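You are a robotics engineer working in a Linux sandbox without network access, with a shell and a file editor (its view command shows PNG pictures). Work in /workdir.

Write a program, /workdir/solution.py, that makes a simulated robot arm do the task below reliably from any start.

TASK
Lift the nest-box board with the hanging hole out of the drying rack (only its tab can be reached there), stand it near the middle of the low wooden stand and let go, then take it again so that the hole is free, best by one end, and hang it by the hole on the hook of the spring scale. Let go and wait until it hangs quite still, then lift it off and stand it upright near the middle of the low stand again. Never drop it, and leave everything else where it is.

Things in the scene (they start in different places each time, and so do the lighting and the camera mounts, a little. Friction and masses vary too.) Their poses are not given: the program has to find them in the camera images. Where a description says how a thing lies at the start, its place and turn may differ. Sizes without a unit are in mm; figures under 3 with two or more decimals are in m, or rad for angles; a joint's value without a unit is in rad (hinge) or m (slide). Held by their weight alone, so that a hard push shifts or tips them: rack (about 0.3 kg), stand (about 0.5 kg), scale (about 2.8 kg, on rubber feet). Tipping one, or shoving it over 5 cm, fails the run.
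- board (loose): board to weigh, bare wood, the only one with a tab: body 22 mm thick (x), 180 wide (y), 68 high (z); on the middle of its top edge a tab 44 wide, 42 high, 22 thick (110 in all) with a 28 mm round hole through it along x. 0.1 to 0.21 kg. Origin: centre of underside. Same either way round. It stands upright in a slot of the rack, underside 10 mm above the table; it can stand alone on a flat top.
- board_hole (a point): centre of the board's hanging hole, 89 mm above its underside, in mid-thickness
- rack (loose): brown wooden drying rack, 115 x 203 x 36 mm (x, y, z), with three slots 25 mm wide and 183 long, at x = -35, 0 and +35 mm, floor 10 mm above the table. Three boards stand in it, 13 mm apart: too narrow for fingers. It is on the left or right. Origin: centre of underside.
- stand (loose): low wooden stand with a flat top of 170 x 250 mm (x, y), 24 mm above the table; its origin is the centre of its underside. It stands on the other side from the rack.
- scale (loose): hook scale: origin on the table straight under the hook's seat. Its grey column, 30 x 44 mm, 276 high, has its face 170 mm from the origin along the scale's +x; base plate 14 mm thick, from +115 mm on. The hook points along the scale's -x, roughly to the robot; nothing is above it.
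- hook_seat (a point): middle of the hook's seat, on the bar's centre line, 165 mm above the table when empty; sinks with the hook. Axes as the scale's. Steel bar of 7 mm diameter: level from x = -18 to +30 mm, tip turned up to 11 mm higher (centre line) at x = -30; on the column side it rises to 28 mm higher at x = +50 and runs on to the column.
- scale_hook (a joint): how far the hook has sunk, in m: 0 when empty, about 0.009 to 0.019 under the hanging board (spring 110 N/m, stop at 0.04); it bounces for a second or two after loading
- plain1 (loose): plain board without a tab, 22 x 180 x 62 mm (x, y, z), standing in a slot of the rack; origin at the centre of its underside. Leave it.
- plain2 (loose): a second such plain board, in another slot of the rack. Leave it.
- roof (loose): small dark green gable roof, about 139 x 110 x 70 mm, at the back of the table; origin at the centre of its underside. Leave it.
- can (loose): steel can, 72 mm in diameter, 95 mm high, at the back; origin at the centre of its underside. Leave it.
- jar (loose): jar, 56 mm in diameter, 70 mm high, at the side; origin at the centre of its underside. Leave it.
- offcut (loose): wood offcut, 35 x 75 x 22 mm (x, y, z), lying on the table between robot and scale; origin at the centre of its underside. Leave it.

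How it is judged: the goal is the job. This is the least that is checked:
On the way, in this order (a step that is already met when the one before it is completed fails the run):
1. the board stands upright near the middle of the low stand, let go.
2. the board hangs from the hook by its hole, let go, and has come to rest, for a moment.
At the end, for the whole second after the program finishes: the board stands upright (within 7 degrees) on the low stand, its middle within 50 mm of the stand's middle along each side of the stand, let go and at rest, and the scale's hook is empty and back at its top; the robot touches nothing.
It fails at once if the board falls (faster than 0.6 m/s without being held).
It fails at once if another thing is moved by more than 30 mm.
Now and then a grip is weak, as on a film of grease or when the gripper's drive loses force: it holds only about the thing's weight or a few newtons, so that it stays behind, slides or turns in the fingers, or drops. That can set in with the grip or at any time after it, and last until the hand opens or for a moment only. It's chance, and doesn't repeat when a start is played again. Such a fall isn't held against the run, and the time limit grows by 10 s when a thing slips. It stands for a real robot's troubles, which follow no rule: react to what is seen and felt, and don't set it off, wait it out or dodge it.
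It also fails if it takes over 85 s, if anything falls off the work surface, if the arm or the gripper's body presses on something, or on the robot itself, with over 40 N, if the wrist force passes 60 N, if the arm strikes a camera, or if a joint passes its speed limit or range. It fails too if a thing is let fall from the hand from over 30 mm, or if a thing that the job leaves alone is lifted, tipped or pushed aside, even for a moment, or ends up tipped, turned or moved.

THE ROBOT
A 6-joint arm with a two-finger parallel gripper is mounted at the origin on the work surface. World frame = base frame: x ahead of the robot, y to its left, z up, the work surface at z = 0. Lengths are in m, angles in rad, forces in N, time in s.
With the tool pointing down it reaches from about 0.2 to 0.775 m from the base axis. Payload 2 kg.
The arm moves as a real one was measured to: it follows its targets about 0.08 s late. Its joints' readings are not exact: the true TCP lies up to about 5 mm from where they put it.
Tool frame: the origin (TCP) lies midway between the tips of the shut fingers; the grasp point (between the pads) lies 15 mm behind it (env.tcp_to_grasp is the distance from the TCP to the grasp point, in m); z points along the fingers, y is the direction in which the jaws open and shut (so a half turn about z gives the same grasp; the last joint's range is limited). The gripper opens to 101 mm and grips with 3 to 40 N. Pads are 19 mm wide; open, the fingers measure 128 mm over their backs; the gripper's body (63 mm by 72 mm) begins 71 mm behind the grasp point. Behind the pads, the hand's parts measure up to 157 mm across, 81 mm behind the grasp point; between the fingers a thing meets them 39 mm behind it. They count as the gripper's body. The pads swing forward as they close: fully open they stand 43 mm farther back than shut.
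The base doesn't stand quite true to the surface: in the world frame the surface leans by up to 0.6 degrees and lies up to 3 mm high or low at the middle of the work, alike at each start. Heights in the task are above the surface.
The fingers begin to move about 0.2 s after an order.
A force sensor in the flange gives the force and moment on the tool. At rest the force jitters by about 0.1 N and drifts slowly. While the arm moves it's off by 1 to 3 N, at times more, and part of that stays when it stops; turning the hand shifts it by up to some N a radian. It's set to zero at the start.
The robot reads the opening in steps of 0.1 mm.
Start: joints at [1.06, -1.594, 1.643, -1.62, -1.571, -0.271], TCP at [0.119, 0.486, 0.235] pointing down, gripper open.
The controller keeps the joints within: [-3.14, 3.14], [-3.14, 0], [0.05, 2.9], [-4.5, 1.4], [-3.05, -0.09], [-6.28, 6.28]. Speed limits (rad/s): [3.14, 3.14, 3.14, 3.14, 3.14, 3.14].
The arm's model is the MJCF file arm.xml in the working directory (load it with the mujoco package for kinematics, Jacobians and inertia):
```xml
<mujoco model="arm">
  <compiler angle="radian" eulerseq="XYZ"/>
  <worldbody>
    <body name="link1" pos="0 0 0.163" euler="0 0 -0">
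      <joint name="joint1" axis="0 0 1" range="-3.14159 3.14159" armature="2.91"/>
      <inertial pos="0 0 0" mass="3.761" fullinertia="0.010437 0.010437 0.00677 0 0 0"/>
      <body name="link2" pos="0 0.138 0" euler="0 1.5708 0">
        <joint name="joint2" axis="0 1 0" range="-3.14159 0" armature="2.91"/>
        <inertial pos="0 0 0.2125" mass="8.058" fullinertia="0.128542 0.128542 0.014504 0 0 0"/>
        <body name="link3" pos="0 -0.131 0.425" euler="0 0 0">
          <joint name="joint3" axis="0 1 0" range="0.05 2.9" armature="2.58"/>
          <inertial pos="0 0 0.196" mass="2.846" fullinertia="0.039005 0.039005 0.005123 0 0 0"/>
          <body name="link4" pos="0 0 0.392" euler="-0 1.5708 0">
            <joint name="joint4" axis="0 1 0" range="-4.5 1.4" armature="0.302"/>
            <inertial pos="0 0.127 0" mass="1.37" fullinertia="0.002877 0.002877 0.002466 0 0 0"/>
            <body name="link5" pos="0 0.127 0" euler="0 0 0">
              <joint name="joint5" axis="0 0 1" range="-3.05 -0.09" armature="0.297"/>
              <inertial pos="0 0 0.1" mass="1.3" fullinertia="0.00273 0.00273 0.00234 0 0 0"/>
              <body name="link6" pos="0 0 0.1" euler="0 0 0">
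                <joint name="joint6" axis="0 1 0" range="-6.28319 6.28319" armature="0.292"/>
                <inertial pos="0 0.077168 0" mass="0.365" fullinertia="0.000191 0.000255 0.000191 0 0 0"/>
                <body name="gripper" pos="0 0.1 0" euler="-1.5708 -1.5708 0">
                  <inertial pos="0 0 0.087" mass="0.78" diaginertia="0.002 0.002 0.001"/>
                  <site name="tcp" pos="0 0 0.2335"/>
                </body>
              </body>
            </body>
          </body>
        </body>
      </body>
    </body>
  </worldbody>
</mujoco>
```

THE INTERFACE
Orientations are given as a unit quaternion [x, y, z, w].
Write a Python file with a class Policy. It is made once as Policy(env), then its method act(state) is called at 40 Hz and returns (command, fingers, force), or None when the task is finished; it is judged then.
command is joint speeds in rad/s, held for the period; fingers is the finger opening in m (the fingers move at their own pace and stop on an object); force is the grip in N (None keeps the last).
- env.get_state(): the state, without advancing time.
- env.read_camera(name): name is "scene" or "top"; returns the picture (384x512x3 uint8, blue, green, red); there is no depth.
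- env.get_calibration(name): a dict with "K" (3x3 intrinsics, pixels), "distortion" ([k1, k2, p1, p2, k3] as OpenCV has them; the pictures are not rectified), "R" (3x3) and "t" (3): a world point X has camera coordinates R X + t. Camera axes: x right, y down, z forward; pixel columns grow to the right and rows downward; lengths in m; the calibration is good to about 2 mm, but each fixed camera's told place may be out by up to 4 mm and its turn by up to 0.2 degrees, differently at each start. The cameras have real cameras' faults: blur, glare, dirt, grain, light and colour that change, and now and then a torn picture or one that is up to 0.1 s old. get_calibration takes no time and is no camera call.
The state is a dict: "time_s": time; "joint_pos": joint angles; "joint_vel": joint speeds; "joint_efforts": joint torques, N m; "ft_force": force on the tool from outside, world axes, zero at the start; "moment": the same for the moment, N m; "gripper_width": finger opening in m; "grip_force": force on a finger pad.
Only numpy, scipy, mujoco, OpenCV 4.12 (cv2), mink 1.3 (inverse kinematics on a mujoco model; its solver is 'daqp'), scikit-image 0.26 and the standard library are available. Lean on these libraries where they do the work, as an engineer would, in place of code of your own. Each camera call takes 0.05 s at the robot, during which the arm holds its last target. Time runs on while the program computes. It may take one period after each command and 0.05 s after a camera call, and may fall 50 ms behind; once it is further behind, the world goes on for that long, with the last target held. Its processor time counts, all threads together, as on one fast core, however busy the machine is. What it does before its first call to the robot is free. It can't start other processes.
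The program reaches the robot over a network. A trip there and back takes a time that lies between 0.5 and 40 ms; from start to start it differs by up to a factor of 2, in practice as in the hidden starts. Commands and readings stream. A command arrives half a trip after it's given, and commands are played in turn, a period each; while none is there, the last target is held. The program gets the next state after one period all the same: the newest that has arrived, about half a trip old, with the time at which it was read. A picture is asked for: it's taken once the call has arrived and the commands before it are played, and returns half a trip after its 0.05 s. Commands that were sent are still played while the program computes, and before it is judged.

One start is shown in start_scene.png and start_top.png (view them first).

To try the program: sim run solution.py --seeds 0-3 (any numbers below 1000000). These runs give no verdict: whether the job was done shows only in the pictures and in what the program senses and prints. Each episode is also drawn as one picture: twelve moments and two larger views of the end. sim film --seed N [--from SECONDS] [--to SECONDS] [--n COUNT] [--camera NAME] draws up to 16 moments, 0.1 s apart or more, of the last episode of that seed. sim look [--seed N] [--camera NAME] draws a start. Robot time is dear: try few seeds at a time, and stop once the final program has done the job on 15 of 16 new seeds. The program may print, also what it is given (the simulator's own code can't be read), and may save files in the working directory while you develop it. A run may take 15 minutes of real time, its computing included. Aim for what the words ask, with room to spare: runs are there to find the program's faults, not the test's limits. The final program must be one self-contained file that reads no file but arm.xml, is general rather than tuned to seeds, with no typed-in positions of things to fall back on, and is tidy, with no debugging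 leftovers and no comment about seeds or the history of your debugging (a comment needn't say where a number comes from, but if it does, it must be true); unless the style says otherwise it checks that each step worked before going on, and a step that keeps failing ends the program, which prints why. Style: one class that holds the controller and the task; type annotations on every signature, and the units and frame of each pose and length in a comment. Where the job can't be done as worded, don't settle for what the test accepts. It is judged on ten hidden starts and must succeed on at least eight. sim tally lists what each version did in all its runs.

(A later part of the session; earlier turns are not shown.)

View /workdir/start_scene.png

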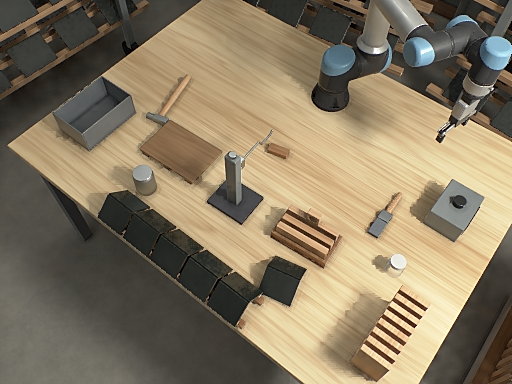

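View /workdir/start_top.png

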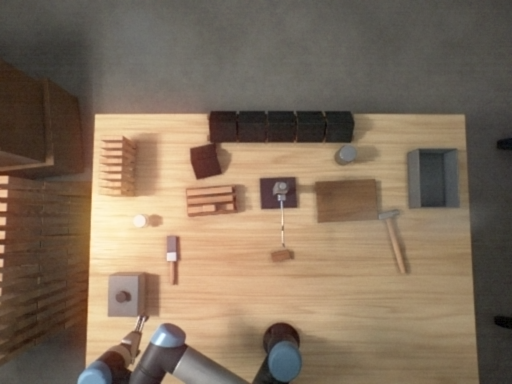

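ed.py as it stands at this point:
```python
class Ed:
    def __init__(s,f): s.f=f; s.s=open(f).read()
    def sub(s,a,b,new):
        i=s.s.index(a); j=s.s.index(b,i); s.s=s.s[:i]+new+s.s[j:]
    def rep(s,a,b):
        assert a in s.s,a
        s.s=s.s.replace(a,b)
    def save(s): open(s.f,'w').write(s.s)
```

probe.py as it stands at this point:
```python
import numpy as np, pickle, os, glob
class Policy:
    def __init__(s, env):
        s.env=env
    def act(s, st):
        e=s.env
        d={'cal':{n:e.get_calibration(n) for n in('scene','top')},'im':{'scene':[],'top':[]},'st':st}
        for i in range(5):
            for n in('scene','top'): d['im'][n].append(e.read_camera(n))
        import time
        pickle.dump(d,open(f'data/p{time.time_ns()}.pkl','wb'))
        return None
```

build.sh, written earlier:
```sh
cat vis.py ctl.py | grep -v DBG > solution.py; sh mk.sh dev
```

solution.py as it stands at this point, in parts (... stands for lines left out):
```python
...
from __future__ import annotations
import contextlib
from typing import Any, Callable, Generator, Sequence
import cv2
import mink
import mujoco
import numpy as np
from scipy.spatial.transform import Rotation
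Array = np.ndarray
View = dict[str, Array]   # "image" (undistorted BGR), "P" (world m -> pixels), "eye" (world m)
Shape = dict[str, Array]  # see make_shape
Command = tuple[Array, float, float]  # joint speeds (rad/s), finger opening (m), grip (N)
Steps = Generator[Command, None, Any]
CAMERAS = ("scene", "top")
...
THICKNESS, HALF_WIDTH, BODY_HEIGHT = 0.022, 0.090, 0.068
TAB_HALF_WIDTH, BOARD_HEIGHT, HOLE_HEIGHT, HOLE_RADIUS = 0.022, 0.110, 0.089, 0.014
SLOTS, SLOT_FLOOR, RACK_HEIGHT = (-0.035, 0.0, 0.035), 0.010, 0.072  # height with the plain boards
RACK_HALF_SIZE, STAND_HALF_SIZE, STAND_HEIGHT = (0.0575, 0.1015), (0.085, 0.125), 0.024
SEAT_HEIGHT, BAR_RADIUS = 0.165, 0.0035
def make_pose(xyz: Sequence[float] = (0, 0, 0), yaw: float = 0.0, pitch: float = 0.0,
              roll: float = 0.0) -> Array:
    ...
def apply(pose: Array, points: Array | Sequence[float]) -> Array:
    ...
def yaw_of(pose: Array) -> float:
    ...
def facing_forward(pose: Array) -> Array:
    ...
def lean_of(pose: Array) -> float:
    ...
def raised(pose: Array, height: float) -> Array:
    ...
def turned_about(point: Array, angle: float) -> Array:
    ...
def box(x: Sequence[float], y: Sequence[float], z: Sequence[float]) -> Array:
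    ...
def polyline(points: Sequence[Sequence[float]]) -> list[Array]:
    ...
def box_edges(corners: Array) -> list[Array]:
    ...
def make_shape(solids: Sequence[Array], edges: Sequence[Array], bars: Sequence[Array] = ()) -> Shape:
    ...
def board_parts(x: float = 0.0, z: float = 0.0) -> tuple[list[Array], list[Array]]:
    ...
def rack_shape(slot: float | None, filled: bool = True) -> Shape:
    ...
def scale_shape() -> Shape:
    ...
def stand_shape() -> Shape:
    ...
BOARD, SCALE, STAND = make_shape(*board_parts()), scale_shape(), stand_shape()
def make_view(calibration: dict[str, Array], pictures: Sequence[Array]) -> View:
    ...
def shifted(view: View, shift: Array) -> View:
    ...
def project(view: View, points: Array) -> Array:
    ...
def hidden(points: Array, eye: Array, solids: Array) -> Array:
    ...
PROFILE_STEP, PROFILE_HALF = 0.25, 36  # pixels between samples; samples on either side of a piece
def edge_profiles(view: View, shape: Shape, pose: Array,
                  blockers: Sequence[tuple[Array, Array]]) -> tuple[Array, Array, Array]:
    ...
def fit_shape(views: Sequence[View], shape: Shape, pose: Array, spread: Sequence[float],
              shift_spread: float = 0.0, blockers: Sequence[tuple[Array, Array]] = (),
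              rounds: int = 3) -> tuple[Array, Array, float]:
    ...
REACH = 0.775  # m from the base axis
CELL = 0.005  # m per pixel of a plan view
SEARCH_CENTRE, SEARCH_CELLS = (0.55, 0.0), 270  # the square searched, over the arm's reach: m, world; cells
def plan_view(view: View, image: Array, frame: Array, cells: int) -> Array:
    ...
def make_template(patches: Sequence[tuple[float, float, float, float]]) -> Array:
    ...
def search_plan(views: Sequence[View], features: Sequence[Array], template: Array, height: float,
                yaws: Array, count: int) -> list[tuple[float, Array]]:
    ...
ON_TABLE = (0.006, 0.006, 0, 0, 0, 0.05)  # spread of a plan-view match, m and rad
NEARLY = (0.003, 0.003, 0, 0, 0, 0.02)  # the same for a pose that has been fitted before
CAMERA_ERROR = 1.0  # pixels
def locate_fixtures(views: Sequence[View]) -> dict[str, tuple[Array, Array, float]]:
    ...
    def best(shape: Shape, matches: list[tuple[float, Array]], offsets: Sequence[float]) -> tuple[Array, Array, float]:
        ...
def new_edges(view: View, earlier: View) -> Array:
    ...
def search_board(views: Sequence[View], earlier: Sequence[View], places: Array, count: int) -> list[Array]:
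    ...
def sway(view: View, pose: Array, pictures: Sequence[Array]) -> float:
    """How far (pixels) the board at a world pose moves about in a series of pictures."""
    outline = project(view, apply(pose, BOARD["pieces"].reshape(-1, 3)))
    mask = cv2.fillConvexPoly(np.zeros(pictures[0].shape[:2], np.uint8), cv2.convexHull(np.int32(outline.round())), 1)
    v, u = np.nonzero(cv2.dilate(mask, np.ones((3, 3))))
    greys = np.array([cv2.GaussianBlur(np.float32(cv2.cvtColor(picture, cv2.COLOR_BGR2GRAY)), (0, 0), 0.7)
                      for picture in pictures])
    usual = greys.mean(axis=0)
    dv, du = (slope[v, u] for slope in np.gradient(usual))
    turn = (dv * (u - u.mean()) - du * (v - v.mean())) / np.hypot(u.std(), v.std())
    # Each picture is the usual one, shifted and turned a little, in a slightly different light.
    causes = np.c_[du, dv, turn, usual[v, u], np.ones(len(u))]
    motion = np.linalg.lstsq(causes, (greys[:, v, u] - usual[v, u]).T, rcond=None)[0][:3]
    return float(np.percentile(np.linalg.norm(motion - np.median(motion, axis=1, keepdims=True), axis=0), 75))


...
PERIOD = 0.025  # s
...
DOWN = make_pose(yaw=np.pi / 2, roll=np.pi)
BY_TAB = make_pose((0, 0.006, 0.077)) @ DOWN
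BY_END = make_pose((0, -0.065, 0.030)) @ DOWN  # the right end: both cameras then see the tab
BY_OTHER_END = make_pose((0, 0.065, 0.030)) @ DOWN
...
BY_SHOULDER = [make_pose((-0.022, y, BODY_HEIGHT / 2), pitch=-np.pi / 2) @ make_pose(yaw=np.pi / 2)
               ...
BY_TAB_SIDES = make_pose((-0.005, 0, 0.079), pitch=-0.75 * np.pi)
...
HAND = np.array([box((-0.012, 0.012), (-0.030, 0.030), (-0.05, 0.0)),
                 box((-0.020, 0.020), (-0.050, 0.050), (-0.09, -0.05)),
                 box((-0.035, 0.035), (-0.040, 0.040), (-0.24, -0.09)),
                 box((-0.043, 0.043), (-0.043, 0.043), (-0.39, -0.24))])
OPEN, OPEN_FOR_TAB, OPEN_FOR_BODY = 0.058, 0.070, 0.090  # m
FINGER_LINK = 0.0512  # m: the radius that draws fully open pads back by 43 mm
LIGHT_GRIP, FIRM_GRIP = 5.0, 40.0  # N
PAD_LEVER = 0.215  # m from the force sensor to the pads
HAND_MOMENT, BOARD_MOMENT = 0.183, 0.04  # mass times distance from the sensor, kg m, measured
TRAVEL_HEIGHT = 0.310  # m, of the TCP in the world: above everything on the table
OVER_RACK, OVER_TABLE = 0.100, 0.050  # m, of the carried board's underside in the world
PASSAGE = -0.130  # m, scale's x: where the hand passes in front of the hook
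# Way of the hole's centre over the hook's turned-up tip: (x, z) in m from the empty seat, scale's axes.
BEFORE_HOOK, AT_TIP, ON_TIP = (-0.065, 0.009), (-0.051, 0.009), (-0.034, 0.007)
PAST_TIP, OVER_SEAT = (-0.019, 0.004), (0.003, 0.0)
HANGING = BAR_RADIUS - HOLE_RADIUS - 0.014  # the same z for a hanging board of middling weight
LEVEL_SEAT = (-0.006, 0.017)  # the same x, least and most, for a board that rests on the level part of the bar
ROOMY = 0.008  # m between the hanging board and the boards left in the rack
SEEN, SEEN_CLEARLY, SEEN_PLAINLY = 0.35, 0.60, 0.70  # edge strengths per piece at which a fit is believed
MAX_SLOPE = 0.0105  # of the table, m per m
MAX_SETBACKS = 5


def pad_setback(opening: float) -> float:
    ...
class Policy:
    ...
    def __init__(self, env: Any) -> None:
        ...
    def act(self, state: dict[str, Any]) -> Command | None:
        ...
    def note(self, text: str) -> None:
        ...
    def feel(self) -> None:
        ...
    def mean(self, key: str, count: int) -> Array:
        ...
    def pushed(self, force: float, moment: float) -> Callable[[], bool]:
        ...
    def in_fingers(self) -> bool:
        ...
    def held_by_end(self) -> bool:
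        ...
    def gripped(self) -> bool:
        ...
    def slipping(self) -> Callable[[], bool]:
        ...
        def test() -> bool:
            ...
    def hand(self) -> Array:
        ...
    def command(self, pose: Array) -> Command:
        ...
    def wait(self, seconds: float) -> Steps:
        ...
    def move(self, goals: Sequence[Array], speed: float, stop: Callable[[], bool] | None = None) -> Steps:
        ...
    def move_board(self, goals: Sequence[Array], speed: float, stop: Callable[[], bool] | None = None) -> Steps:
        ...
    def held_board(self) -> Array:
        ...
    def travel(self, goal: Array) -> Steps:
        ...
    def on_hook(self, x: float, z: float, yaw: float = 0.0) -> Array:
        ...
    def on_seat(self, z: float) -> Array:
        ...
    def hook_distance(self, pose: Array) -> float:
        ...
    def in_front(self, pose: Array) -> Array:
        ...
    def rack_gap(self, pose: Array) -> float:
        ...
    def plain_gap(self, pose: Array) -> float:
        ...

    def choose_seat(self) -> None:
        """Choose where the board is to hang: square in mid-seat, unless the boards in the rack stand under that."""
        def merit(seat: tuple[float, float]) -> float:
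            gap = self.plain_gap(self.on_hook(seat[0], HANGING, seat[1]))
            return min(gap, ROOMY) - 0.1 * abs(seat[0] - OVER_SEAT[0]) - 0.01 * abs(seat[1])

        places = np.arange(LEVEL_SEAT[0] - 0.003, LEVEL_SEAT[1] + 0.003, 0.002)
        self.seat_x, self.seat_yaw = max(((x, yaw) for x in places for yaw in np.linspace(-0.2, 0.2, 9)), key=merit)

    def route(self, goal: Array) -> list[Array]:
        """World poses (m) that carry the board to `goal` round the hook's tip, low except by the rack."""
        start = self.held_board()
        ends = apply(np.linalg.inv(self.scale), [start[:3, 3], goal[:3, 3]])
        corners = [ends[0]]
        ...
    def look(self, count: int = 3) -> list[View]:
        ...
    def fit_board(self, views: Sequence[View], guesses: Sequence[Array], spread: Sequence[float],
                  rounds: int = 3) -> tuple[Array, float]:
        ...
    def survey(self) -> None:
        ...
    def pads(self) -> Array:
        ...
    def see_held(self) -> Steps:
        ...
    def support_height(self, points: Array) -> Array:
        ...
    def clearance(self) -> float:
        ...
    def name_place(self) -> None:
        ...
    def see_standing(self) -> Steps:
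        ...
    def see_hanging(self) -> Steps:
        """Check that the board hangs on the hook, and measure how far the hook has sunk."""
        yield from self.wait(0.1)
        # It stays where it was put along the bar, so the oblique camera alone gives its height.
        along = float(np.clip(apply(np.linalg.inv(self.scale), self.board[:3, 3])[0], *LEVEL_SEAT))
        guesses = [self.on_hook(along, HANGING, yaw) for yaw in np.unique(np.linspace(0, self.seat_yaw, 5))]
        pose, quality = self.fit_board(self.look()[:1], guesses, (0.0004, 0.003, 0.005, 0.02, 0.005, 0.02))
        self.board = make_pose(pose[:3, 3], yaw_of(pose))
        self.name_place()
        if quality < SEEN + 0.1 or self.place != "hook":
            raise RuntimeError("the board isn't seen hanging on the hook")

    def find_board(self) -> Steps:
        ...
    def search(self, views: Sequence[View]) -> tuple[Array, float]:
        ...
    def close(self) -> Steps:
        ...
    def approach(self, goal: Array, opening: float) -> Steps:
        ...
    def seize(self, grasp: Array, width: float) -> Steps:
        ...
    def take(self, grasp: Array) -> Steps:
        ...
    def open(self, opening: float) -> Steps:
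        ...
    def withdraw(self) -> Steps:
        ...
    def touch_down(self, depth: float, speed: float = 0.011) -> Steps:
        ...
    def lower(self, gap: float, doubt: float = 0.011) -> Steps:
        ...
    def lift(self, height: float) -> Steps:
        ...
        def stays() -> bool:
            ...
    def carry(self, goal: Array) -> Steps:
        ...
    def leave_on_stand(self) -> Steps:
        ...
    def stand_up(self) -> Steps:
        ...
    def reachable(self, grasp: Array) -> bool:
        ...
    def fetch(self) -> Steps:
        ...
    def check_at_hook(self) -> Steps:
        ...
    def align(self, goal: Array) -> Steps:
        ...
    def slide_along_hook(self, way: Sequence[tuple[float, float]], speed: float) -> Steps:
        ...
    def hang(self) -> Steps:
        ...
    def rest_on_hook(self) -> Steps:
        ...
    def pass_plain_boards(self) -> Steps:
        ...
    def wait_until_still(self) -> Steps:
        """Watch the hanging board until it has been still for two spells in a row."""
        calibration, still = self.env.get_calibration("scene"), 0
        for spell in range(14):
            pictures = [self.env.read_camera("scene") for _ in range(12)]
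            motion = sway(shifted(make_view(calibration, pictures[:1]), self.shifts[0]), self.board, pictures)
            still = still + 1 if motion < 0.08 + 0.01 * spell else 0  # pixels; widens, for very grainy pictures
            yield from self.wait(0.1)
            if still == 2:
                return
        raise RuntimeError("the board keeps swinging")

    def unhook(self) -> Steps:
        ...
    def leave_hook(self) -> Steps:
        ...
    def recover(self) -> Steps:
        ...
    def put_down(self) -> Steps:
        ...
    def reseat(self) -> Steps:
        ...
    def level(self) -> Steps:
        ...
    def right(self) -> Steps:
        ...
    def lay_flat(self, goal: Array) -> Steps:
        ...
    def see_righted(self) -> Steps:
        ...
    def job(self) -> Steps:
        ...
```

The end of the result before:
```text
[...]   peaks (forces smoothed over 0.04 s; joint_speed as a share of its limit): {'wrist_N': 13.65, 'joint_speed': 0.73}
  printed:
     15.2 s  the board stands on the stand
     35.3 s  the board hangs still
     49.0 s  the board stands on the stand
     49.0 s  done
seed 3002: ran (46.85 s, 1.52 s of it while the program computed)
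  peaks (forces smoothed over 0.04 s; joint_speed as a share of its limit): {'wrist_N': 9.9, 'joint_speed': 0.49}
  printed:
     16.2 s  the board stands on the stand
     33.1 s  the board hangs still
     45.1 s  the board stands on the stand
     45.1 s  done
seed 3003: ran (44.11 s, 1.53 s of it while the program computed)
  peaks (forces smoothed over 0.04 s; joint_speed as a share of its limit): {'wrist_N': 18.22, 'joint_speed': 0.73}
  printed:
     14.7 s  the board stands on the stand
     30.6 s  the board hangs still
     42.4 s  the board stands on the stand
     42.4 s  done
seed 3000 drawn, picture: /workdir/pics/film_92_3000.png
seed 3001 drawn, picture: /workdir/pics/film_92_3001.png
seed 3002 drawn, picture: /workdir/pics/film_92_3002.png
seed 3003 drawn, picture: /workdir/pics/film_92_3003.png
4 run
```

```bash
cd /workdir && sim run solution.py --seeds 3004-3009 2>&1 | cut -c1-170
```

```text
seed 3004: ran (45.54 s, 1.63 s of it while the program computed)
  peaks (forces smoothed over 0.04 s; joint_speed as a share of its limit): {'wrist_N': 16.23, 'joint_speed': 0.43}
  printed:
     15.3 s  the board stands on the stand
     31.3 s  the board hangs still
     43.8 s  the board stands on the stand
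     43.8 s  done
seed 3005: ran (44.91 s, 1.53 s of it while the program computed)
  peaks (forces smoothed over 0.04 s; joint_speed as a share of its limit): {'wrist_N': 13.46, 'joint_speed': 0.54}
  printed:
     15.4 s  the board stands on the stand
     31.1 s  the board hangs still
     43.2 s  the board stands on the stand
     43.2 s  done
seed 3006: ran (47.23 s, 1.6 s of it while the program computed)
  peaks (forces smoothed over 0.04 s; joint_speed as a share of its limit): {'wrist_N': 10.19, 'joint_speed': 0.4}
  printed:
     16.2 s  the board stands on the stand
     32.3 s  the board hangs still
     45.5 s  the board stands on the stand
     45.5 s  done
seed 3007: stopped at 85.00 s: out of time (85.0 s, 2.9 s of it while the program computed)
  peaks (forces smoothed over 0.04 s; joint_speed as a share of its limit): {'wrist_N': 11.05, 'joint_speed': 0.63}
  printed:
     14.6 s  the board stands on the stand
     41.4 s  setback: the board keeps swinging
     42.6 s  found the board (hook)
     57.2 s  setback: the board keeps swinging
     58.4 s  found the board (hook)
     72.9 s  setback: the board keeps swinging
     73.1 s  found the board (hook)
seed 3008: ran (46.38 s, 1.62 s of it while the program computed)
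  peaks (forces smoothed over 0.04 s; joint_speed as a share of its limit): {'wrist_N': 13.13, 'joint_speed': 0.54}
  printed:
     14.8 s  the board stands on the stand
     30.2 s  the board hangs still
     33.1 s  the grip is weak: gripping again
     44.7 s  the board stands on the stand
     44.7 s  done
seed 3009: ran (44.47 s, 1.59 s of it while the program computed)
  peaks (forces smoothed over 0.04 s; joint_speed as a share of its limit): {'wrist_N': 10.65, 'joint_speed': 0.37}
  printed:
     15.4 s  the board stands on the stand
     30.5 s  the board hangs still
     42.8 s  the board stands on the stand
     42.8 s  done
seed 3004 drawn, picture: /workdir/pics/film_98_3004.png
seed 3005 drawn, picture: /workdir/pics/film_98_3005.png
seed 3006 drawn, picture: /workdir/pics/film_98_3006.png
seed 3007 drawn, picture: /workdir/pics/film_98_3007.png
seed 3008 drawn, picture: /workdir/pics/film_98_3008.png
seed 3009 drawn, picture: /workdir/pics/film_98_3009.png
6 run
```

```bash
cd /workdir && sim film --seed 3007 --from 36 --to 37.1 --n 12
```

View /workdir/pics/film_98_3007.png

```text
picture: /workdir/pics/part_4_3007.png
```

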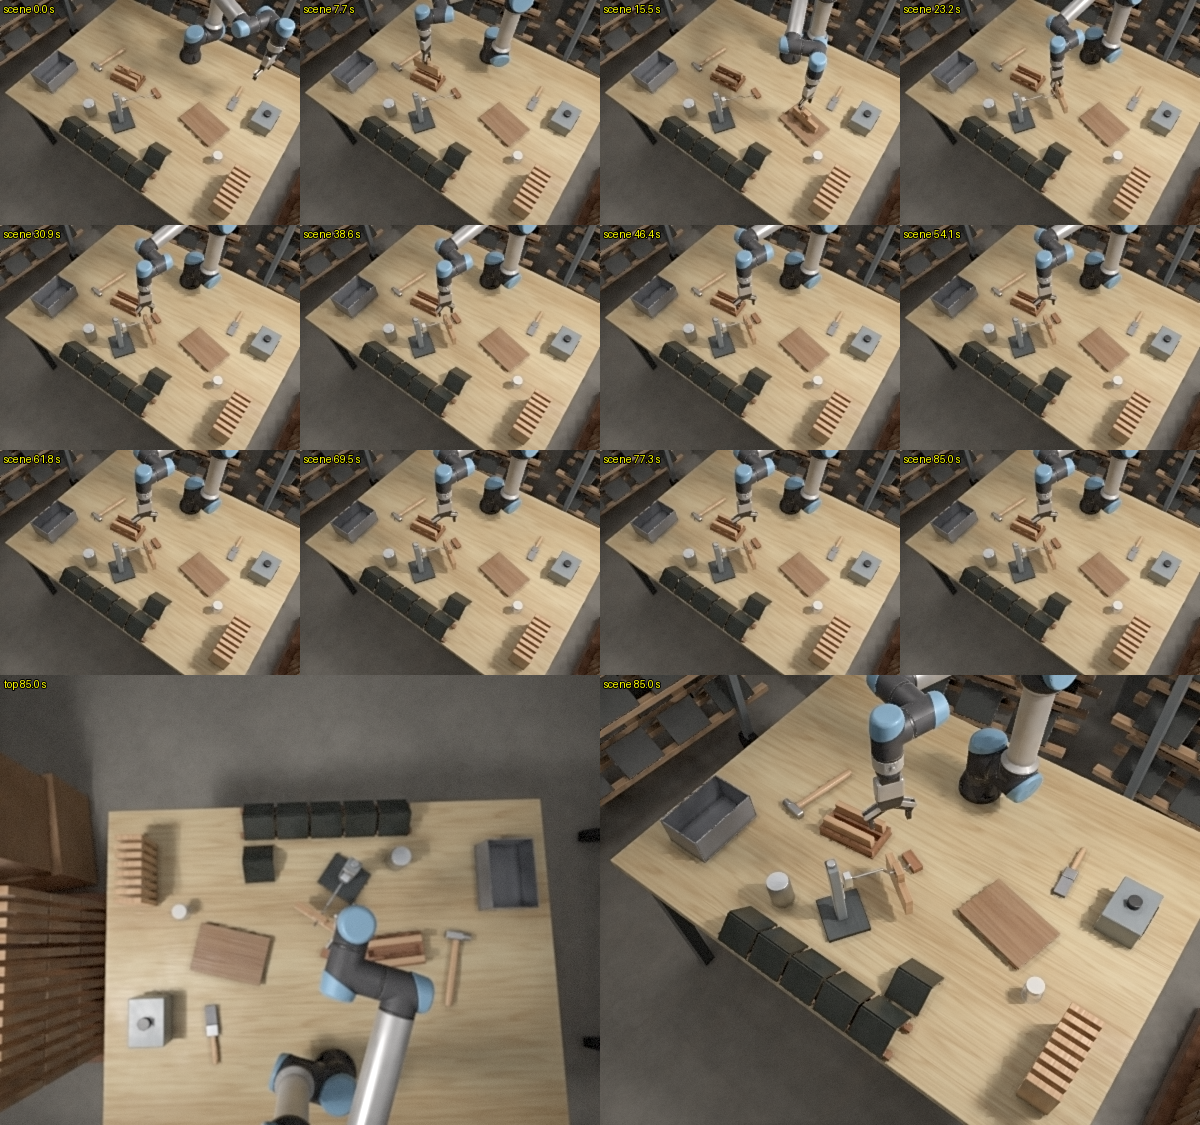

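```bash
cd /workdir && cp dev.py sw.py && cat >> sw.py <<'E'

_sway=sway; SW=[]
def sway(view,pose,pictures):
    SW.append(({**view,'image':None},pose,pictures)); _p.dump(SW,open('sw.pkl','wb')) if len(SW)==8 else None
    return _sway(view,pose,pictures)
FAULT=lambda s,st,c: None if len(SW)>=8 else c
E
sim run sw.py --seeds 3007 2>&1 | cut -c1-170
```

```text
seed 3007: ran (37.05 s, 1.25 s of it while the program computed)
  peaks (forces smoothed over 0.04 s; joint_speed as a share of its limit): {'wrist_N': 11.03, 'joint_speed': 0.63}
  printed:
      0.0 s  DBG seat 0.003 0.00 gap 0.0800
      6.5 s  DBG closed [ 0.   0.5 -0. ] w 0.0212 f 34.4
     11.5 s  DBG held q 1.00 slip q 1.04 slide [-0.  -7.4  0.1] turn 0.0
     13.3 s  DBG lower felt True z 0.0292
     13.3 s  DBG slope 0.0091
     14.6 s  DBG standing q 0.81 [-2.4 -1.2  2.7] lean 0.6
     14.6 s  the board stands on the stand
     18.8 s  DBG closed [ 0.  -0.2 -0. ] w 0.0212 f 34.4
     20.4 s  DBG held q 0.97 slip q 0.97 slide [-3.3 -1.5 -0.2] turn 0.0
     22.9 s  DBG held q 0.76 slip q 0.79 slide [0.1 1.7 0. ] turn -0.0
     26.3 s  DBG held q 0.72 slip q 0.74 slide [-0.2  0.6 -0.1] turn -0.1
     28.4 s  DBG sway 0.163
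     29.4 s  DBG sway 0.194
     30.3 s  DBG sway 0.181
     31.2 s  DBG sway 0.184
     32.1 s  DBG sway 0.114
     33.1 s  DBG sway 0.222
     34.0 s  DBG sway 0.206
     34.9 s  DBG sway 0.182
    data/r1799228425274300392.pkl
seed 3007 drawn, picture: /workdir/pics/film_99_3007.png
1 run
```

```bash
cd /workdir && cat > t13.py <<'E'
import solution as m, numpy as np, pickle, cv2
np.set_printoptions(precision=2,suppress=True,linewidth=200)
SW=pickle.load(open('sw.pkl','rb'))
def mot(view,pose,pictures):
    outline = m.project(view, m.apply(pose, m.BOARD["pieces"].reshape(-1, 3)))
    mask = cv2.fillConvexPoly(np.zeros(pictures[0].shape[:2], np.uint8), cv2.convexHull(np.int32(outline.round())), 1)
    v, u = np.nonzero(cv2.dilate(mask, np.ones((3, 3))))
    greys = np.array([cv2.GaussianBlur(np.float32(cv2.cvtColor(p, cv2.COLOR_BGR2GRAY)), (0, 0), 0.7) for p in pictures])
    usual = greys.mean(axis=0)
    dv, du = (slope[v, u] for slope in np.gradient(usual))
    turn = (dv * (u - u.mean()) - du * (v - v.mean())) / np.hypot(u.std(), v.std())
    causes = np.c_[du, dv, turn, usual[v, u], np.ones(len(u))]
    y=(greys[:, v, u] - usual[v, u]).T
    sol=np.linalg.lstsq(causes, y, rcond=None)[0]
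    return sol[:3],(y-causes@sol).std(0),np.sqrt(np.diag(np.linalg.inv(causes.T@causes)))[:3],(u,v)
for view,pose,pics in SW:
    a,r,s,(u,v)=mot(view,pose,pics); print(a); print('res',r,'sig',s,len(u))
ims=[cv2.resize(p[v.min()-15:v.max()+15,u.min()-20:u.max()+20],None,fx=4,fy=4,interpolation=cv2.INTER_CUBIC) for p in pics[:6]]
mean=np.mean([p.astype(np.float32) for p in pics],0)
ims2=[cv2.resize(np.uint8(np.clip(128+8*(p-mean),0,255))[v.min()-15:v.max()+15,u.min()-20:u.max()+20],None,fx=4,fy=4,interpolation=cv2.INTER_NEAREST) for p in pics[:6]]
cv2.imwrite('/tmp/a.png',np.vstack([np.hstack(ims),np.hstack(ims2)]))
E
python t13.py
```

View /tmp/a.png

```text
[[ 0.05 -0.02  0.    0.04 -0.05  0.09 -0.09  0.12 -0.11 -0.03  0.08 -0.08]
 [ 0.07 -0.04  0.01  0.06 -0.07  0.13 -0.14  0.18 -0.16 -0.05  0.12 -0.12]
 [-0.01  0.01 -0.    0.    0.   -0.01  0.01 -0.01  0.02 -0.   -0.01  0.01]]
res [3.33 2.52 1.87 4.13 3.71 5.89 5.51 6.88 6.17 3.19 5.39 5.17] sig [0. 0. 0.] 883
[[-0.   -0.03  0.06 -0.08  0.1  -0.1   0.12 -0.11  0.1  -0.09  0.06 -0.04]
 [-0.01 -0.04  0.09 -0.12  0.16 -0.17  0.2  -0.18  0.16 -0.14  0.1  -0.06]
 [ 0.01 -0.   -0.    0.01 -0.01  0.01 -0.02  0.02 -0.02  0.02 -0.01  0.01]]
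res [2.39 3.14 4.4  5.14 6.11 6.19 6.6  6.21 5.19 4.56 3.19 2.38] sig [0. 0. 0.] 883
[[-0.05  0.08 -0.09  0.11 -0.11  0.12 -0.1   0.09 -0.07  0.04 -0.01 -0.01]
 [-0.07  0.12 -0.13  0.17 -0.17  0.18 -0.16  0.14 -0.1   0.07 -0.02 -0.02]
 [ 0.   -0.01  0.01 -0.01  0.01 -0.02  0.02 -0.02  0.01 -0.01  0.01 -0.  ]]
res [3.63 5.56 5.43 6.69 6.26 6.37 5.51 4.58 3.61 2.32 2.58 2.35] sig [0. 0. 0.] 883
[[-0.09  0.05  0.11 -0.12  0.1  -0.1   0.06 -0.05  0.01  0.01 -0.05  0.07]
 [-0.14  0.07  0.17 -0.18  0.16 -0.16  0.1  -0.08  0.02  0.01 -0.07  0.1 ]
 [ 0.02 -0.01 -0.01  0.02 -0.02  0.02 -0.01  0.01 -0.01  0.    0.   -0.  ]]
res [4.53 2.61 6.14 6.37 5.19 5.21 3.2  2.98 2.12 2.57 3.96 4.72] sig [0. 0. 0.] 883
[[ 0.03 -0.   -0.02  0.06 -0.07  0.05 -0.02 -0.01  0.04 -0.06  0.09 -0.1 ]
 [ 0.05 -0.01 -0.03  0.09 -0.11  0.08 -0.03 -0.01  0.06 -0.09  0.14 -0.15]
 [-0.01  0.01  0.   -0.    0.01 -0.01  0.01 -0.   -0.    0.01 -0.01  0.01]]
res [2.1  2.67 2.65 4.68 4.75 2.63 2.49 2.12 4.05 4.2  5.96 5.81] sig [0. 0. 0.] 883
[[ 0.02 -0.05  0.08 -0.09  0.11 -0.11  0.12 -0.11 -0.08  0.11 -0.11  0.11]
 [ 0.03 -0.07  0.12 -0.14  0.17 -0.18  0.18 -0.17 -0.12  0.16 -0.17  0.18]
 [ 0.    0.   -0.01  0.01 -0.02  0.01 -0.02  0.02  0.01 -0.01  0.01 -0.02]]
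res [3.17 3.88 5.3  5.67 6.32 6.44 6.11 5.69 5.21 6.46 6.26 6.23] sig [0. 0. 0.] 883
[[-0.07  0.09 -0.1   0.12 -0.11  0.11 -0.09  0.07 -0.05  0.02  0.11 -0.1 ]
 [-0.1   0.14 -0.15  0.18 -0.17  0.17 -0.14  0.11 -0.07  0.03  0.17 -0.16]
 [ 0.01 -0.01  0.01 -0.02  0.02 -0.02  0.02 -0.01  0.01 -0.01 -0.02  0.02]]
res [4.5  6.11 5.93 6.73 6.2  5.78 4.89 3.64 2.97 1.84 6.07 5.38] sig [0. 0. 0.] 883
[[ 0.1  -0.12  0.11 -0.12  0.09 -0.09  0.04 -0.03 -0.01  0.03 -0.07  0.08]
 [ 0.16 -0.19  0.17 -0.18  0.14 -0.14  0.06 -0.05 -0.02  0.05 -0.11  0.12]
 [-0.01  0.02 -0.01  0.02 -0.02  0.02 -0.01  0.01 -0.    0.    0.01 -0.01]]
res [5.89 7.06 5.78 6.35 4.4  4.61 2.39 2.41 2.71 3.35 4.87 5.07] sig [0. 0. 0.] 883
```

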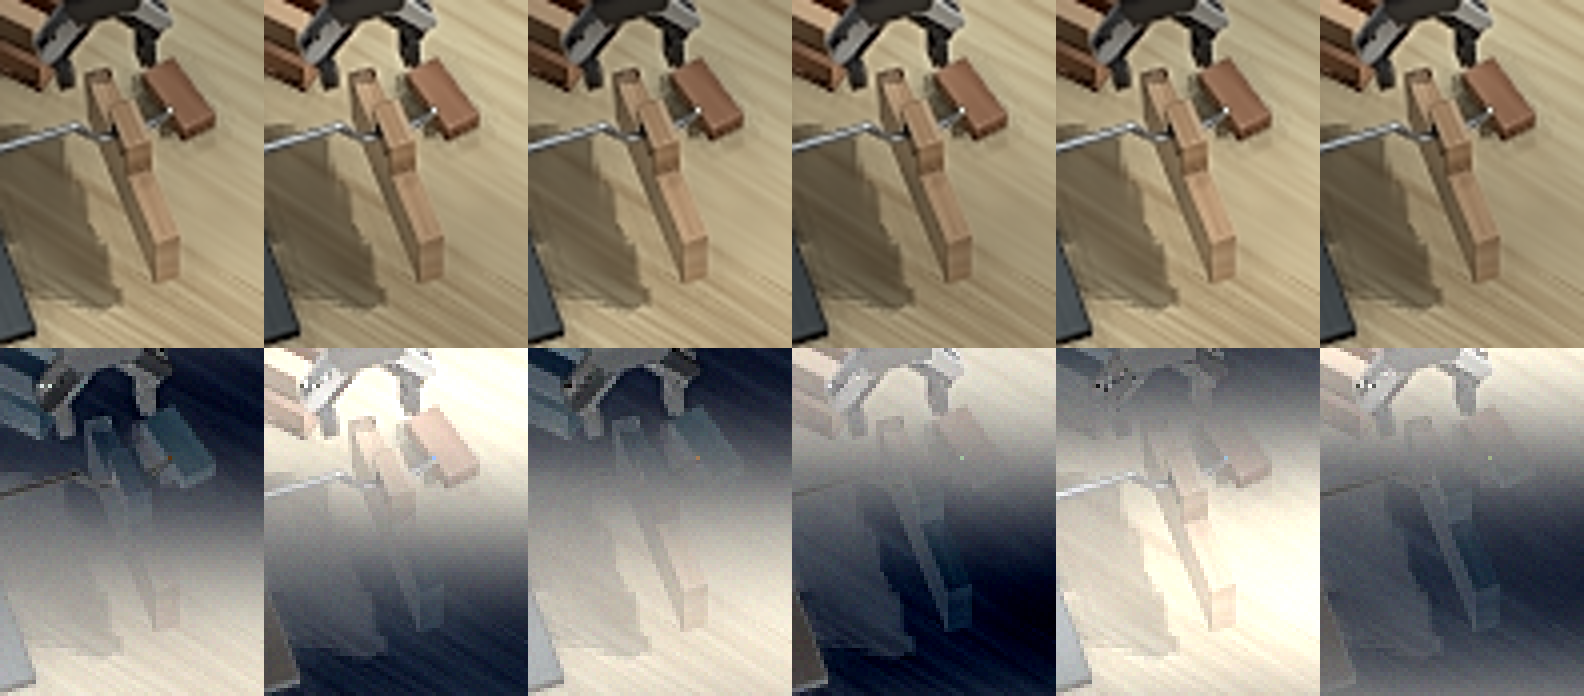

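```bash
cd /workdir && python - <<'E'
from ed import Ed
e=Ed('ctl.py')
e.rep('''    greys = np.array([cv2.GaussianBlur(np.float32(cv2.cvtColor(picture, cv2.COLOR_BGR2GRAY)), (0, 0), 0.7)
                      for picture in pictures])
''','''    # Only the fine detail of the log brightness is kept, since lamps flicker in bands across the picture.
    logs = [np.log(np.float32(cv2.cvtColor(picture, cv2.COLOR_BGR2GRAY)) + 10) for picture in pictures]
    greys = np.array([cv2.GaussianBlur(log, (0, 0), 0.7) - cv2.GaussianBlur(log, (0, 0), 2.5) for log in logs])
''')
e.rep("motion < 0.08 + 0.01 * spell else 0","motion < 0.06 + 0.025 * spell else 0")
e.save()
E
sh build.sh; python - <<'E'
import solution as m, numpy as np, pickle, cv2, time, glob
SW=pickle.load(open('sw.pkl','rb'))
for view,pose,pics in SW:
    t=time.time(); a=m.sway(view,pose,pics); t=time.time()-t
    mv=[cv2.warpAffine(p,np.float32([[1,0,.2*np.sin(i*1.1)],[0,1,.3*np.sin(i*1.1)]]),p.shape[1::-1],flags=cv2.INTER_LANCZOS4) for i,p in enumerate(pics)]
    print('%.3f moved %.3f  %.0f ms'%(a,m.sway(view,pose,mv),t*1e3))
# still scenes: the board in its slot, at every saved start
r=[]
for f,o in pickle.load(open('fix.pkl','rb')):
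    d=pickle.load(open(f,'rb')); ims=d['im']['scene']
    r.append(m.sway(m.make_view(d['cal']['scene'],ims),o['board'][0],ims))
print(np.round(np.sort(r),3))
E
```

```text
0.007 moved 0.392  26 ms
0.005 moved 0.385  23 ms
0.002 moved 0.387  21 ms
0.003 moved 0.381  20 ms
0.003 moved 0.386  19 ms
0.003 moved 0.385  23 ms
0.004 moved 0.385  19 ms
0.002 moved 0.384  21 ms
[0.001 0.001 0.001 0.001 0.001 0.001 0.001 0.001 0.001 0.001 0.001 0.001
 0.001 0.001 0.002 0.002 0.002 0.002 0.002 0.002 0.002 0.002 0.002 0.002
 0.002 0.002 0.002 0.002 0.002 0.002 0.002 0.002 0.002 0.003 0.003 0.003
 0.005 0.006 0.007 0.007 0.008 0.008 0.009 0.023 0.032 0.034 0.034 0.045
 0.061]
```

```bash
cd /workdir && cp dev.py ob.py && cat >> ob.py <<'E'

def _bad(s): s.seat_x, s.seat_yaw = 0.010, 0.0
Policy.choose_seat=_bad
E
sim run ob.py --seeds 2001 2>&1 | cut -c1-170; sim tally | tail -3
```

```text
seed 2001: ran (43.79 s, 1.62 s of it while the program computed)
  peaks (forces smoothed over 0.04 s; joint_speed as a share of its limit): {'wrist_N': 10.88, 'joint_speed': 0.58}
  printed:
      7.2 s  DBG closed [-0.  -0.1 -0. ] w 0.0212 f 34.5
     12.8 s  DBG held q 1.00 slip q 1.02 slide [-0.8 -6.8  0.1] turn -0.1
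     14.6 s  DBG lower felt True z 0.0289
     14.6 s  DBG slope 0.0088
     15.9 s  DBG standing q 0.92 [-1.5 -0.5  2.5] lean 0.4
     15.9 s  the board stands on the stand
     19.5 s  DBG closed [ 0. -0. -0.] w 0.0212 f 34.7
     21.1 s  DBG held q 1.19 slip q 1.24 slide [-2.2  0.   0.9] turn 0.0
     23.1 s  DBG suspect
     24.1 s  DBG held q 1.23 slip q 1.24 slide [2.5 4.4 0.5] turn 0.1
     26.1 s  DBG held q 0.96 slip q 0.94 slide [0.4 0.1 1.1] turn 0.1
     29.7 s  DBG held q 0.91 slip q 0.92 slide [-0.8 -0.7  0.6] turn 0.1
     30.9 s  the board met those in the rack
     32.5 s  the board met those in the rack
     38.6 s  DBG held q 1.17 slip q 1.22 slide [-2.2 -3.7  0.8] turn -0.1
     40.7 s  DBG lower felt True z 0.0245
     42.0 s  DBG standing q 1.04 [-0.8 -0.6  1.9] lean 0.6
     42.0 s  the board stands on the stand
     42.0 s  giving up: the boards in the rack leave the board no room to hang
    data/r1799228503596233734.pkl
seed 2001 drawn, picture: /workdir/pics/film_100_2001.png
1 run
version 23, sw.py: 1 runs, on seeds 3007; peak wrist force 11 N, highest fall 0 mm, largest shift of a thing to be left alone 0 mm
version 24, ob.py: 1 runs, on seeds 2001; peak wrist force 11 N, highest fall 0 mm, largest shift of a thing to be left alone 0 mm
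The program as it stands hasn't run.
```

```bash
cd /workdir && awk 'length>120' solution.py; grep -c -i "dbg\|seed" solution.py; sim run solution.py --seeds 4000-4005 2>&1 | cut -c1-170
```

```text
0
seed 4000: ran (46.23 s, 1.48 s of it while the program computed)
  peaks (forces smoothed over 0.04 s; joint_speed as a share of its limit): {'wrist_N': 10.75, 'joint_speed': 0.56}
  printed:
     15.2 s  the board stands on the stand
     31.5 s  the board hangs still
     44.5 s  the board stands on the stand
     44.5 s  done
seed 4001: ran (50.9 s, 1.77 s of it while the program computed)
  peaks (forces smoothed over 0.04 s; joint_speed as a share of its limit): {'wrist_N': 15.06, 'joint_speed': 0.62}
  printed:
     16.1 s  the board stands on the stand
     34.5 s  the board hangs still
     49.1 s  the board stands on the stand
     49.1 s  done
seed 4002: ran (47.27 s, 1.65 s of it while the program computed)
  peaks (forces smoothed over 0.04 s; joint_speed as a share of its limit): {'wrist_N': 10.82, 'joint_speed': 0.54}
  printed:
     14.9 s  the board stands on the stand
     32.4 s  the board hangs still
     45.5 s  the board stands on the stand
     45.5 s  done
seed 4003: ran (45.88 s, 1.53 s of it while the program computed)
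  peaks (forces smoothed over 0.04 s; joint_speed as a share of its limit): {'wrist_N': 14.63, 'joint_speed': 0.45}
  printed:
     14.8 s  the board stands on the stand
     30.0 s  the board hangs still
     32.9 s  the grip is weak: gripping again
     44.2 s  the board stands on the stand
     44.2 s  done
seed 4004: ran (49.58 s, 1.66 s of it while the program computed)
  peaks (forces smoothed over 0.04 s; joint_speed as a share of its limit): {'wrist_N': 15.41, 'joint_speed': 0.63}
  printed:
     15.8 s  the board stands on the stand
     19.4 s  the grip is weak: gripping again
     35.2 s  the board hangs still
     47.8 s  the board stands on the stand
     47.8 s  done
seed 4005: ran (46.18 s, 1.56 s of it while the program computed)
  peaks (forces smoothed over 0.04 s; joint_speed as a share of its limit): {'wrist_N': 13.61, 'joint_speed': 0.47}
  printed:
      5.9 s  the grip is weak: gripping again
     16.2 s  the board stands on the stand
     32.0 s  the board hangs still
     44.5 s  the board stands on the stand
     44.5 s  done
seed 4000 drawn, picture: /workdir/pics/film_106_4000.png
seed 4001 drawn, picture: /workdir/pics/film_106_4001.png
seed 4002 drawn, picture: /workdir/pics/film_106_4002.png
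seed 4003 drawn, picture: /workdir/pics/film_106_4003.png
seed 4004 drawn, picture: /workdir/pics/film_106_4004.png
seed 4005 drawn, picture: /workdir/pics/film_106_4005.png
6 run
```

```bash
cd /workdir && sim run solution.py --seeds 4006-4010 2>&1 | cut -c1-170
```

```text
seed 4006: ran (43.47 s, 1.33 s of it while the program computed)
  peaks (forces smoothed over 0.04 s; joint_speed as a share of its limit): {'wrist_N': 12.0, 'joint_speed': 0.49}
  printed:
     15.6 s  the board stands on the stand
     30.4 s  the board met those in the rack
     32.0 s  the board met those in the rack
     41.8 s  the board stands on the stand
     41.8 s  giving up: the boards in the rack leave the board no room to hang
seed 4007: ran (46.44 s, 1.51 s of it while the program computed)
  peaks (forces smoothed over 0.04 s; joint_speed as a share of its limit): {'wrist_N': 11.4, 'joint_speed': 0.51}
  printed:
     15.9 s  the board stands on the stand
     32.2 s  the board hangs still
     44.7 s  the board stands on the stand
     44.7 s  done
seed 4008: ran (44.25 s, 1.57 s of it while the program computed)
  peaks (forces smoothed over 0.04 s; joint_speed as a share of its limit): {'wrist_N': 8.94, 'joint_speed': 0.52}
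  printed:
     15.1 s  the board stands on the stand
     30.3 s  the board hangs still
     42.5 s  the board stands on the stand
     42.5 s  done
seed 4009: ran (50.1 s, 1.62 s of it while the program computed)
  peaks (forces smoothed over 0.04 s; joint_speed as a share of its limit): {'wrist_N': 12.3, 'joint_speed': 0.55}
  printed:
     15.4 s  the board stands on the stand
     33.5 s  the board hangs still
     36.4 s  the grip is weak: gripping again
     48.3 s  the board stands on the stand
     48.3 s  done
seed 4010: ran (44.81 s, 1.51 s of it while the program computed)
  peaks (forces smoothed over 0.04 s; joint_speed as a share of its limit): {'wrist_N': 13.52, 'joint_speed': 0.33}
  printed:
     15.1 s  the board stands on the stand
     30.7 s  the board hangs still
     43.1 s  the board stands on the stand
     43.1 s  done
seed 4006 drawn, picture: /workdir/pics/film_111_4006.png
seed 4007 drawn, picture: /workdir/pics/film_111_4007.png
seed 4008 drawn, picture: /workdir/pics/film_111_4008.png
seed 4009 drawn, picture: /workdir/pics/film_111_4009.png
seed 4010 drawn, picture: /workdir/pics/film_111_4010.png
5 run
```

View /workdir/pics/film_111_4006.png

```bash
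cd /workdir && sim run probe.py --seeds 4006 | tail -2; python - <<'E'
import solution as m, numpy as np, cv2, pickle, glob
np.set_printoptions(precision=3,suppress=True,linewidth=200)
f=sorted(glob.glob('data/p*.pkl'))[-1]; print(f)
d=pickle.load(open(f,'rb')); views=[m.make_view(d['cal'][n],d['im'][n]) for n in m.CAMERAS]
o=m.locate_fixtures(views); sx=(np.linalg.inv(o['rack'][0])@o['board'][0])[0,3]
rel=np.linalg.inv(o['scale'][0])@o['rack'][0]; print(rel[:2,3],np.degrees(m.yaw_of(rel)),sx,[ (k,v[1].round(1).tolist(),v[2]) for k,v in o.items()])
p=m.Policy(None); p.scale,p.rack,p.slot_x=o['scale'][0],o['rack'][0],min(m.SLOTS,key=lambda x:abs(x-sx))
p.choose_seat(); print(p.seat_x,p.seat_yaw)
for yaw in np.arange(-.6,.61,.1): print('%.1f'%yaw,np.round([1e3*p.plain_gap(p.on_hook(x,0,yaw)) for x in np.arange(-.012,.025,.003)]))
E
```

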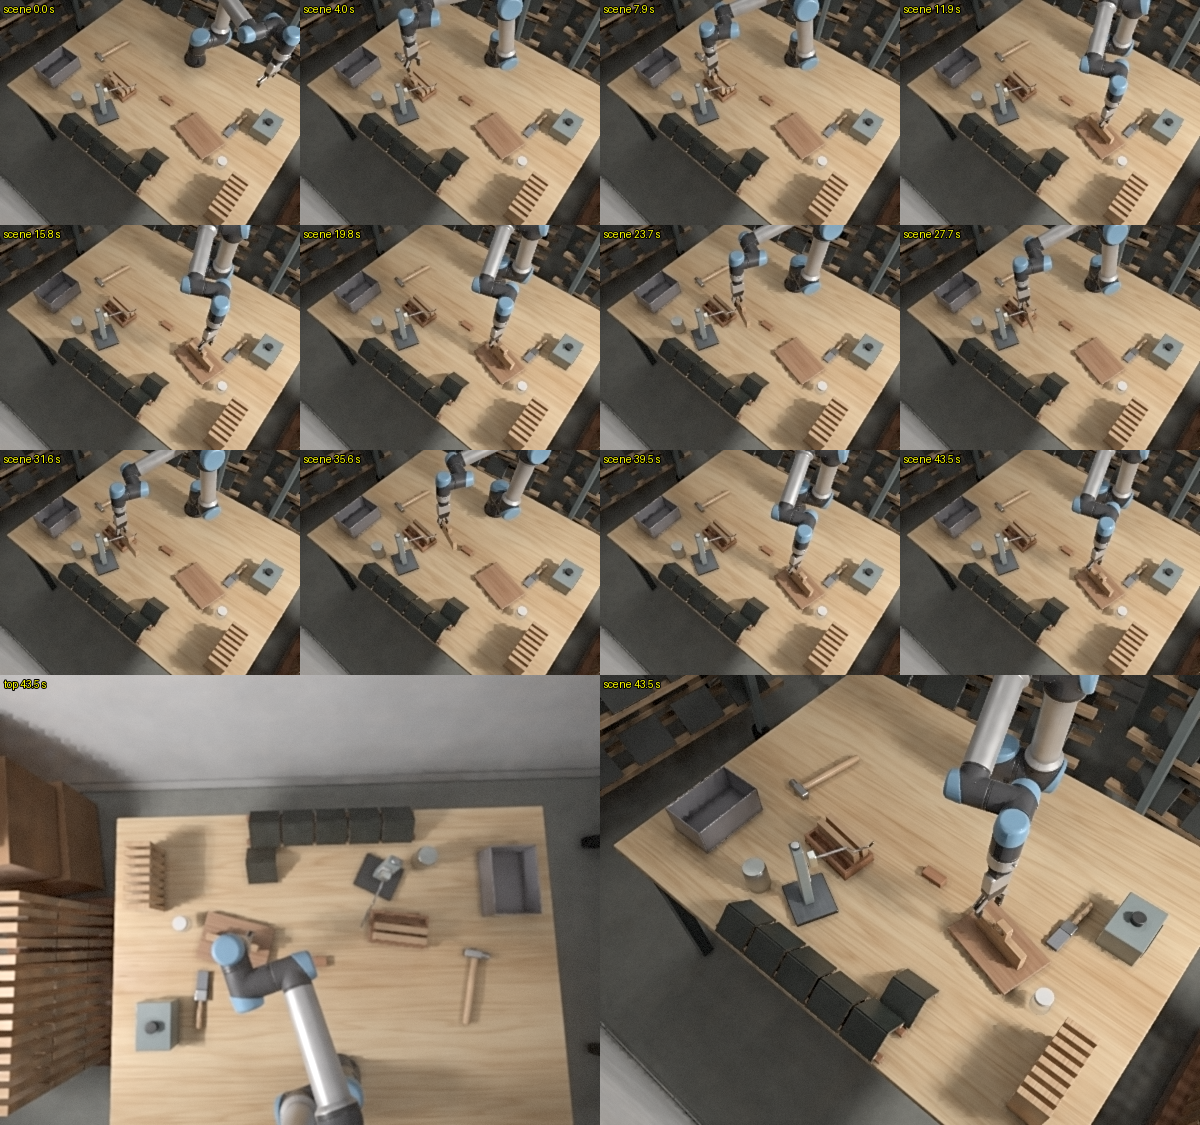

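```text
  peaks (forces smoothed over 0.04 s; joint_speed as a share of its limit): {'wrist_N': 0.02, 'joint_speed': 0.0}
1 run
data/p1799228734875122118.pkl
[ 0.035 -0.139] 18.768606008988204 0.03499999999999992 [('scale', [[-0.3, 0.0], [-0.5, -0.1]], 1.2978360652923584), ('stand', [[0.3, -0.9], [-0.9, -0.1]], 1.0457698106765747), ('rack', [[-0.4, 0.0], [-0.4, 0.2]], 0.7008529305458069), ('board', [[-0.4, 0.0], [-0.4, 0.2]], 0.7008529305458069)]
0.019 0.2
-0.6 [  5.   4.   2.  -0.  -2.  -4.  -6.  -7.  -9. -11. -11. -10.  -8.]
-0.5 [ -0.  -2.  -3.  -6.  -7.  -9. -10. -10. -11.  -9. -11. -11.  -8.]
-0.4 [ -5.  -7.  -9. -11. -11. -11. -11. -11. -10. -10.  -9. -11. -10.]
-0.3 [-10. -11. -11. -11. -10. -11. -11.  -9. -11. -11. -11. -11. -11.]
-0.2 [-11. -10. -11. -11. -10. -10. -11. -11. -11. -11. -11. -11. -11.]
-0.1 [-11. -10. -10. -11. -11.  -9. -11. -11. -11. -11. -11. -11. -11.]
-0.0 [-11. -11. -10.  -9. -11. -11. -11. -10. -11. -11. -11. -11. -11.]
0.1 [ -7. -10. -11. -11.  -9. -10. -11. -11.  -9. -11. -11. -11.  -8.]
0.2 [-11.  -9.  -9. -11. -11.  -8.  -9. -11. -11.  -8.  -5.  -2.   1.]
0.3 [ -9. -11.  -8.  -7. -10. -10.  -7.  -5.  -2.   1.   4.   7.  10.]
0.4 [ -7.  -9. -11.  -9.  -6.  -4.  -1.   1.   4.   7.   9.  12.  14.]
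0.5 [-10.  -8.  -6.  -3.  -1.   1.   3.   6.   8.  10.  12.  15.  17.]
0.6 [-5. -3. -1.  1.  3.  5.  7.  9. 11. 13. 15. 17. 19.]
```

```bash
cd /workdir && python - <<'E'
from ed import Ed
e=Ed('ctl.py')
e.rep('''        places = np.arange(LEVEL_SEAT[0] - 0.003, LEVEL_SEAT[1] + 0.003, 0.002)
        self.seat_x, self.seat_yaw = max(((x, yaw) for x in places for yaw in np.linspace(-0.2, 0.2, 9)), key=merit)
''','''        places = np.arange(LEVEL_SEAT[0] - 0.003, LEVEL_SEAT[1] + 0.001, 0.002)
        yaws = np.linspace(-MAX_SKEW, MAX_SKEW, 17)
        self.seat_x, self.seat_yaw = max(((x, yaw) for x in places for yaw in yaws), key=merit)
''')
e.rep('''ROOMY = 0.008''','''MAX_SKEW = 0.4  # rad that the board may be turned on the bar before the hand comes too near the hook
ROOMY = 0.008''')
e.rep("np.linspace(0, self.seat_yaw, 5)","np.linspace(0, self.seat_yaw, 9)")
e.save()
E
sh build.sh; sim run dev.py --seeds 4006 2>&1 | cut -c1-170
```

```text
seed 4006: ran (57.54 s, 1.95 s of it while the program computed)
  peaks (forces smoothed over 0.04 s; joint_speed as a share of its limit): {'wrist_N': 12.54, 'joint_speed': 0.49}
  printed:
      0.0 s  DBG seat 0.017 0.40 gap 0.0074
      7.2 s  DBG closed [-0.   2.5 -0. ] w 0.0212 f 34.4
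     12.6 s  DBG held q 0.88 slip q 0.93 slide [-2.4 -5.2  1.2] turn 0.0
     14.3 s  DBG lower felt True z 0.0297
     14.3 s  DBG slope 0.0098
     15.6 s  DBG standing q 0.78 [-2.5 -0.1  3. ] lean 0.4
     15.6 s  the board stands on the stand
     19.3 s  DBG closed [ 0.  -0.1 -0. ] w 0.0217 f 10.7
     19.3 s  the grip is weak: gripping again
     21.5 s  DBG closed [ 0.  -0.2 -0. ] w 0.0212 f 34.6
     23.1 s  DBG held q 0.95 slip q 0.99 slide [-4.  -0.5  1.1] turn 0.0
     26.3 s  DBG held q 0.83 slip q 0.83 slide [0.5 3.  0.6] turn -0.1
     27.5 s  DBG held q 0.79 slip q 0.84 slide [ 0.  -0.2  0. ] turn 0.0
     31.4 s  DBG held q 0.75 slip q 0.72 slide [0.3 0.  1.1] turn 0.1
     38.1 s  DBG sway 0.009
     39.0 s  DBG sway 0.012
     40.0 s  DBG hanging q 0.96 [ 16.5   1.5 -22.1] lean 0.8 yaw 0.268
     40.0 s  the board hangs still
     43.2 s  DBG closed [ 0. -0. -0.] w 0.0212 f 35.4
     44.9 s  DBG held q 0.73 slip q 0.72 slide [1.1 0.  0.5] turn 0.1
     49.6 s  DBG suspect
     50.6 s  DBG held q 1.00 slip q 1.00 slide [-1.2 -3.6  1.2] turn 0.1
     52.5 s  DBG held q 1.02 slip q 1.05 slide [0.5 0.2 1.1] turn -0.1
     54.5 s  DBG lower felt True z 0.0259
     55.8 s  DBG standing q 0.87 [-0.9 -0.5  2.5] lean 0.5
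     55.8 s  the board stands on the stand
     55.8 s  done
    data/r1799228820701304053.pkl
seed 4006 drawn, picture: /workdir/pics/film_113_4006.png
1 run
```

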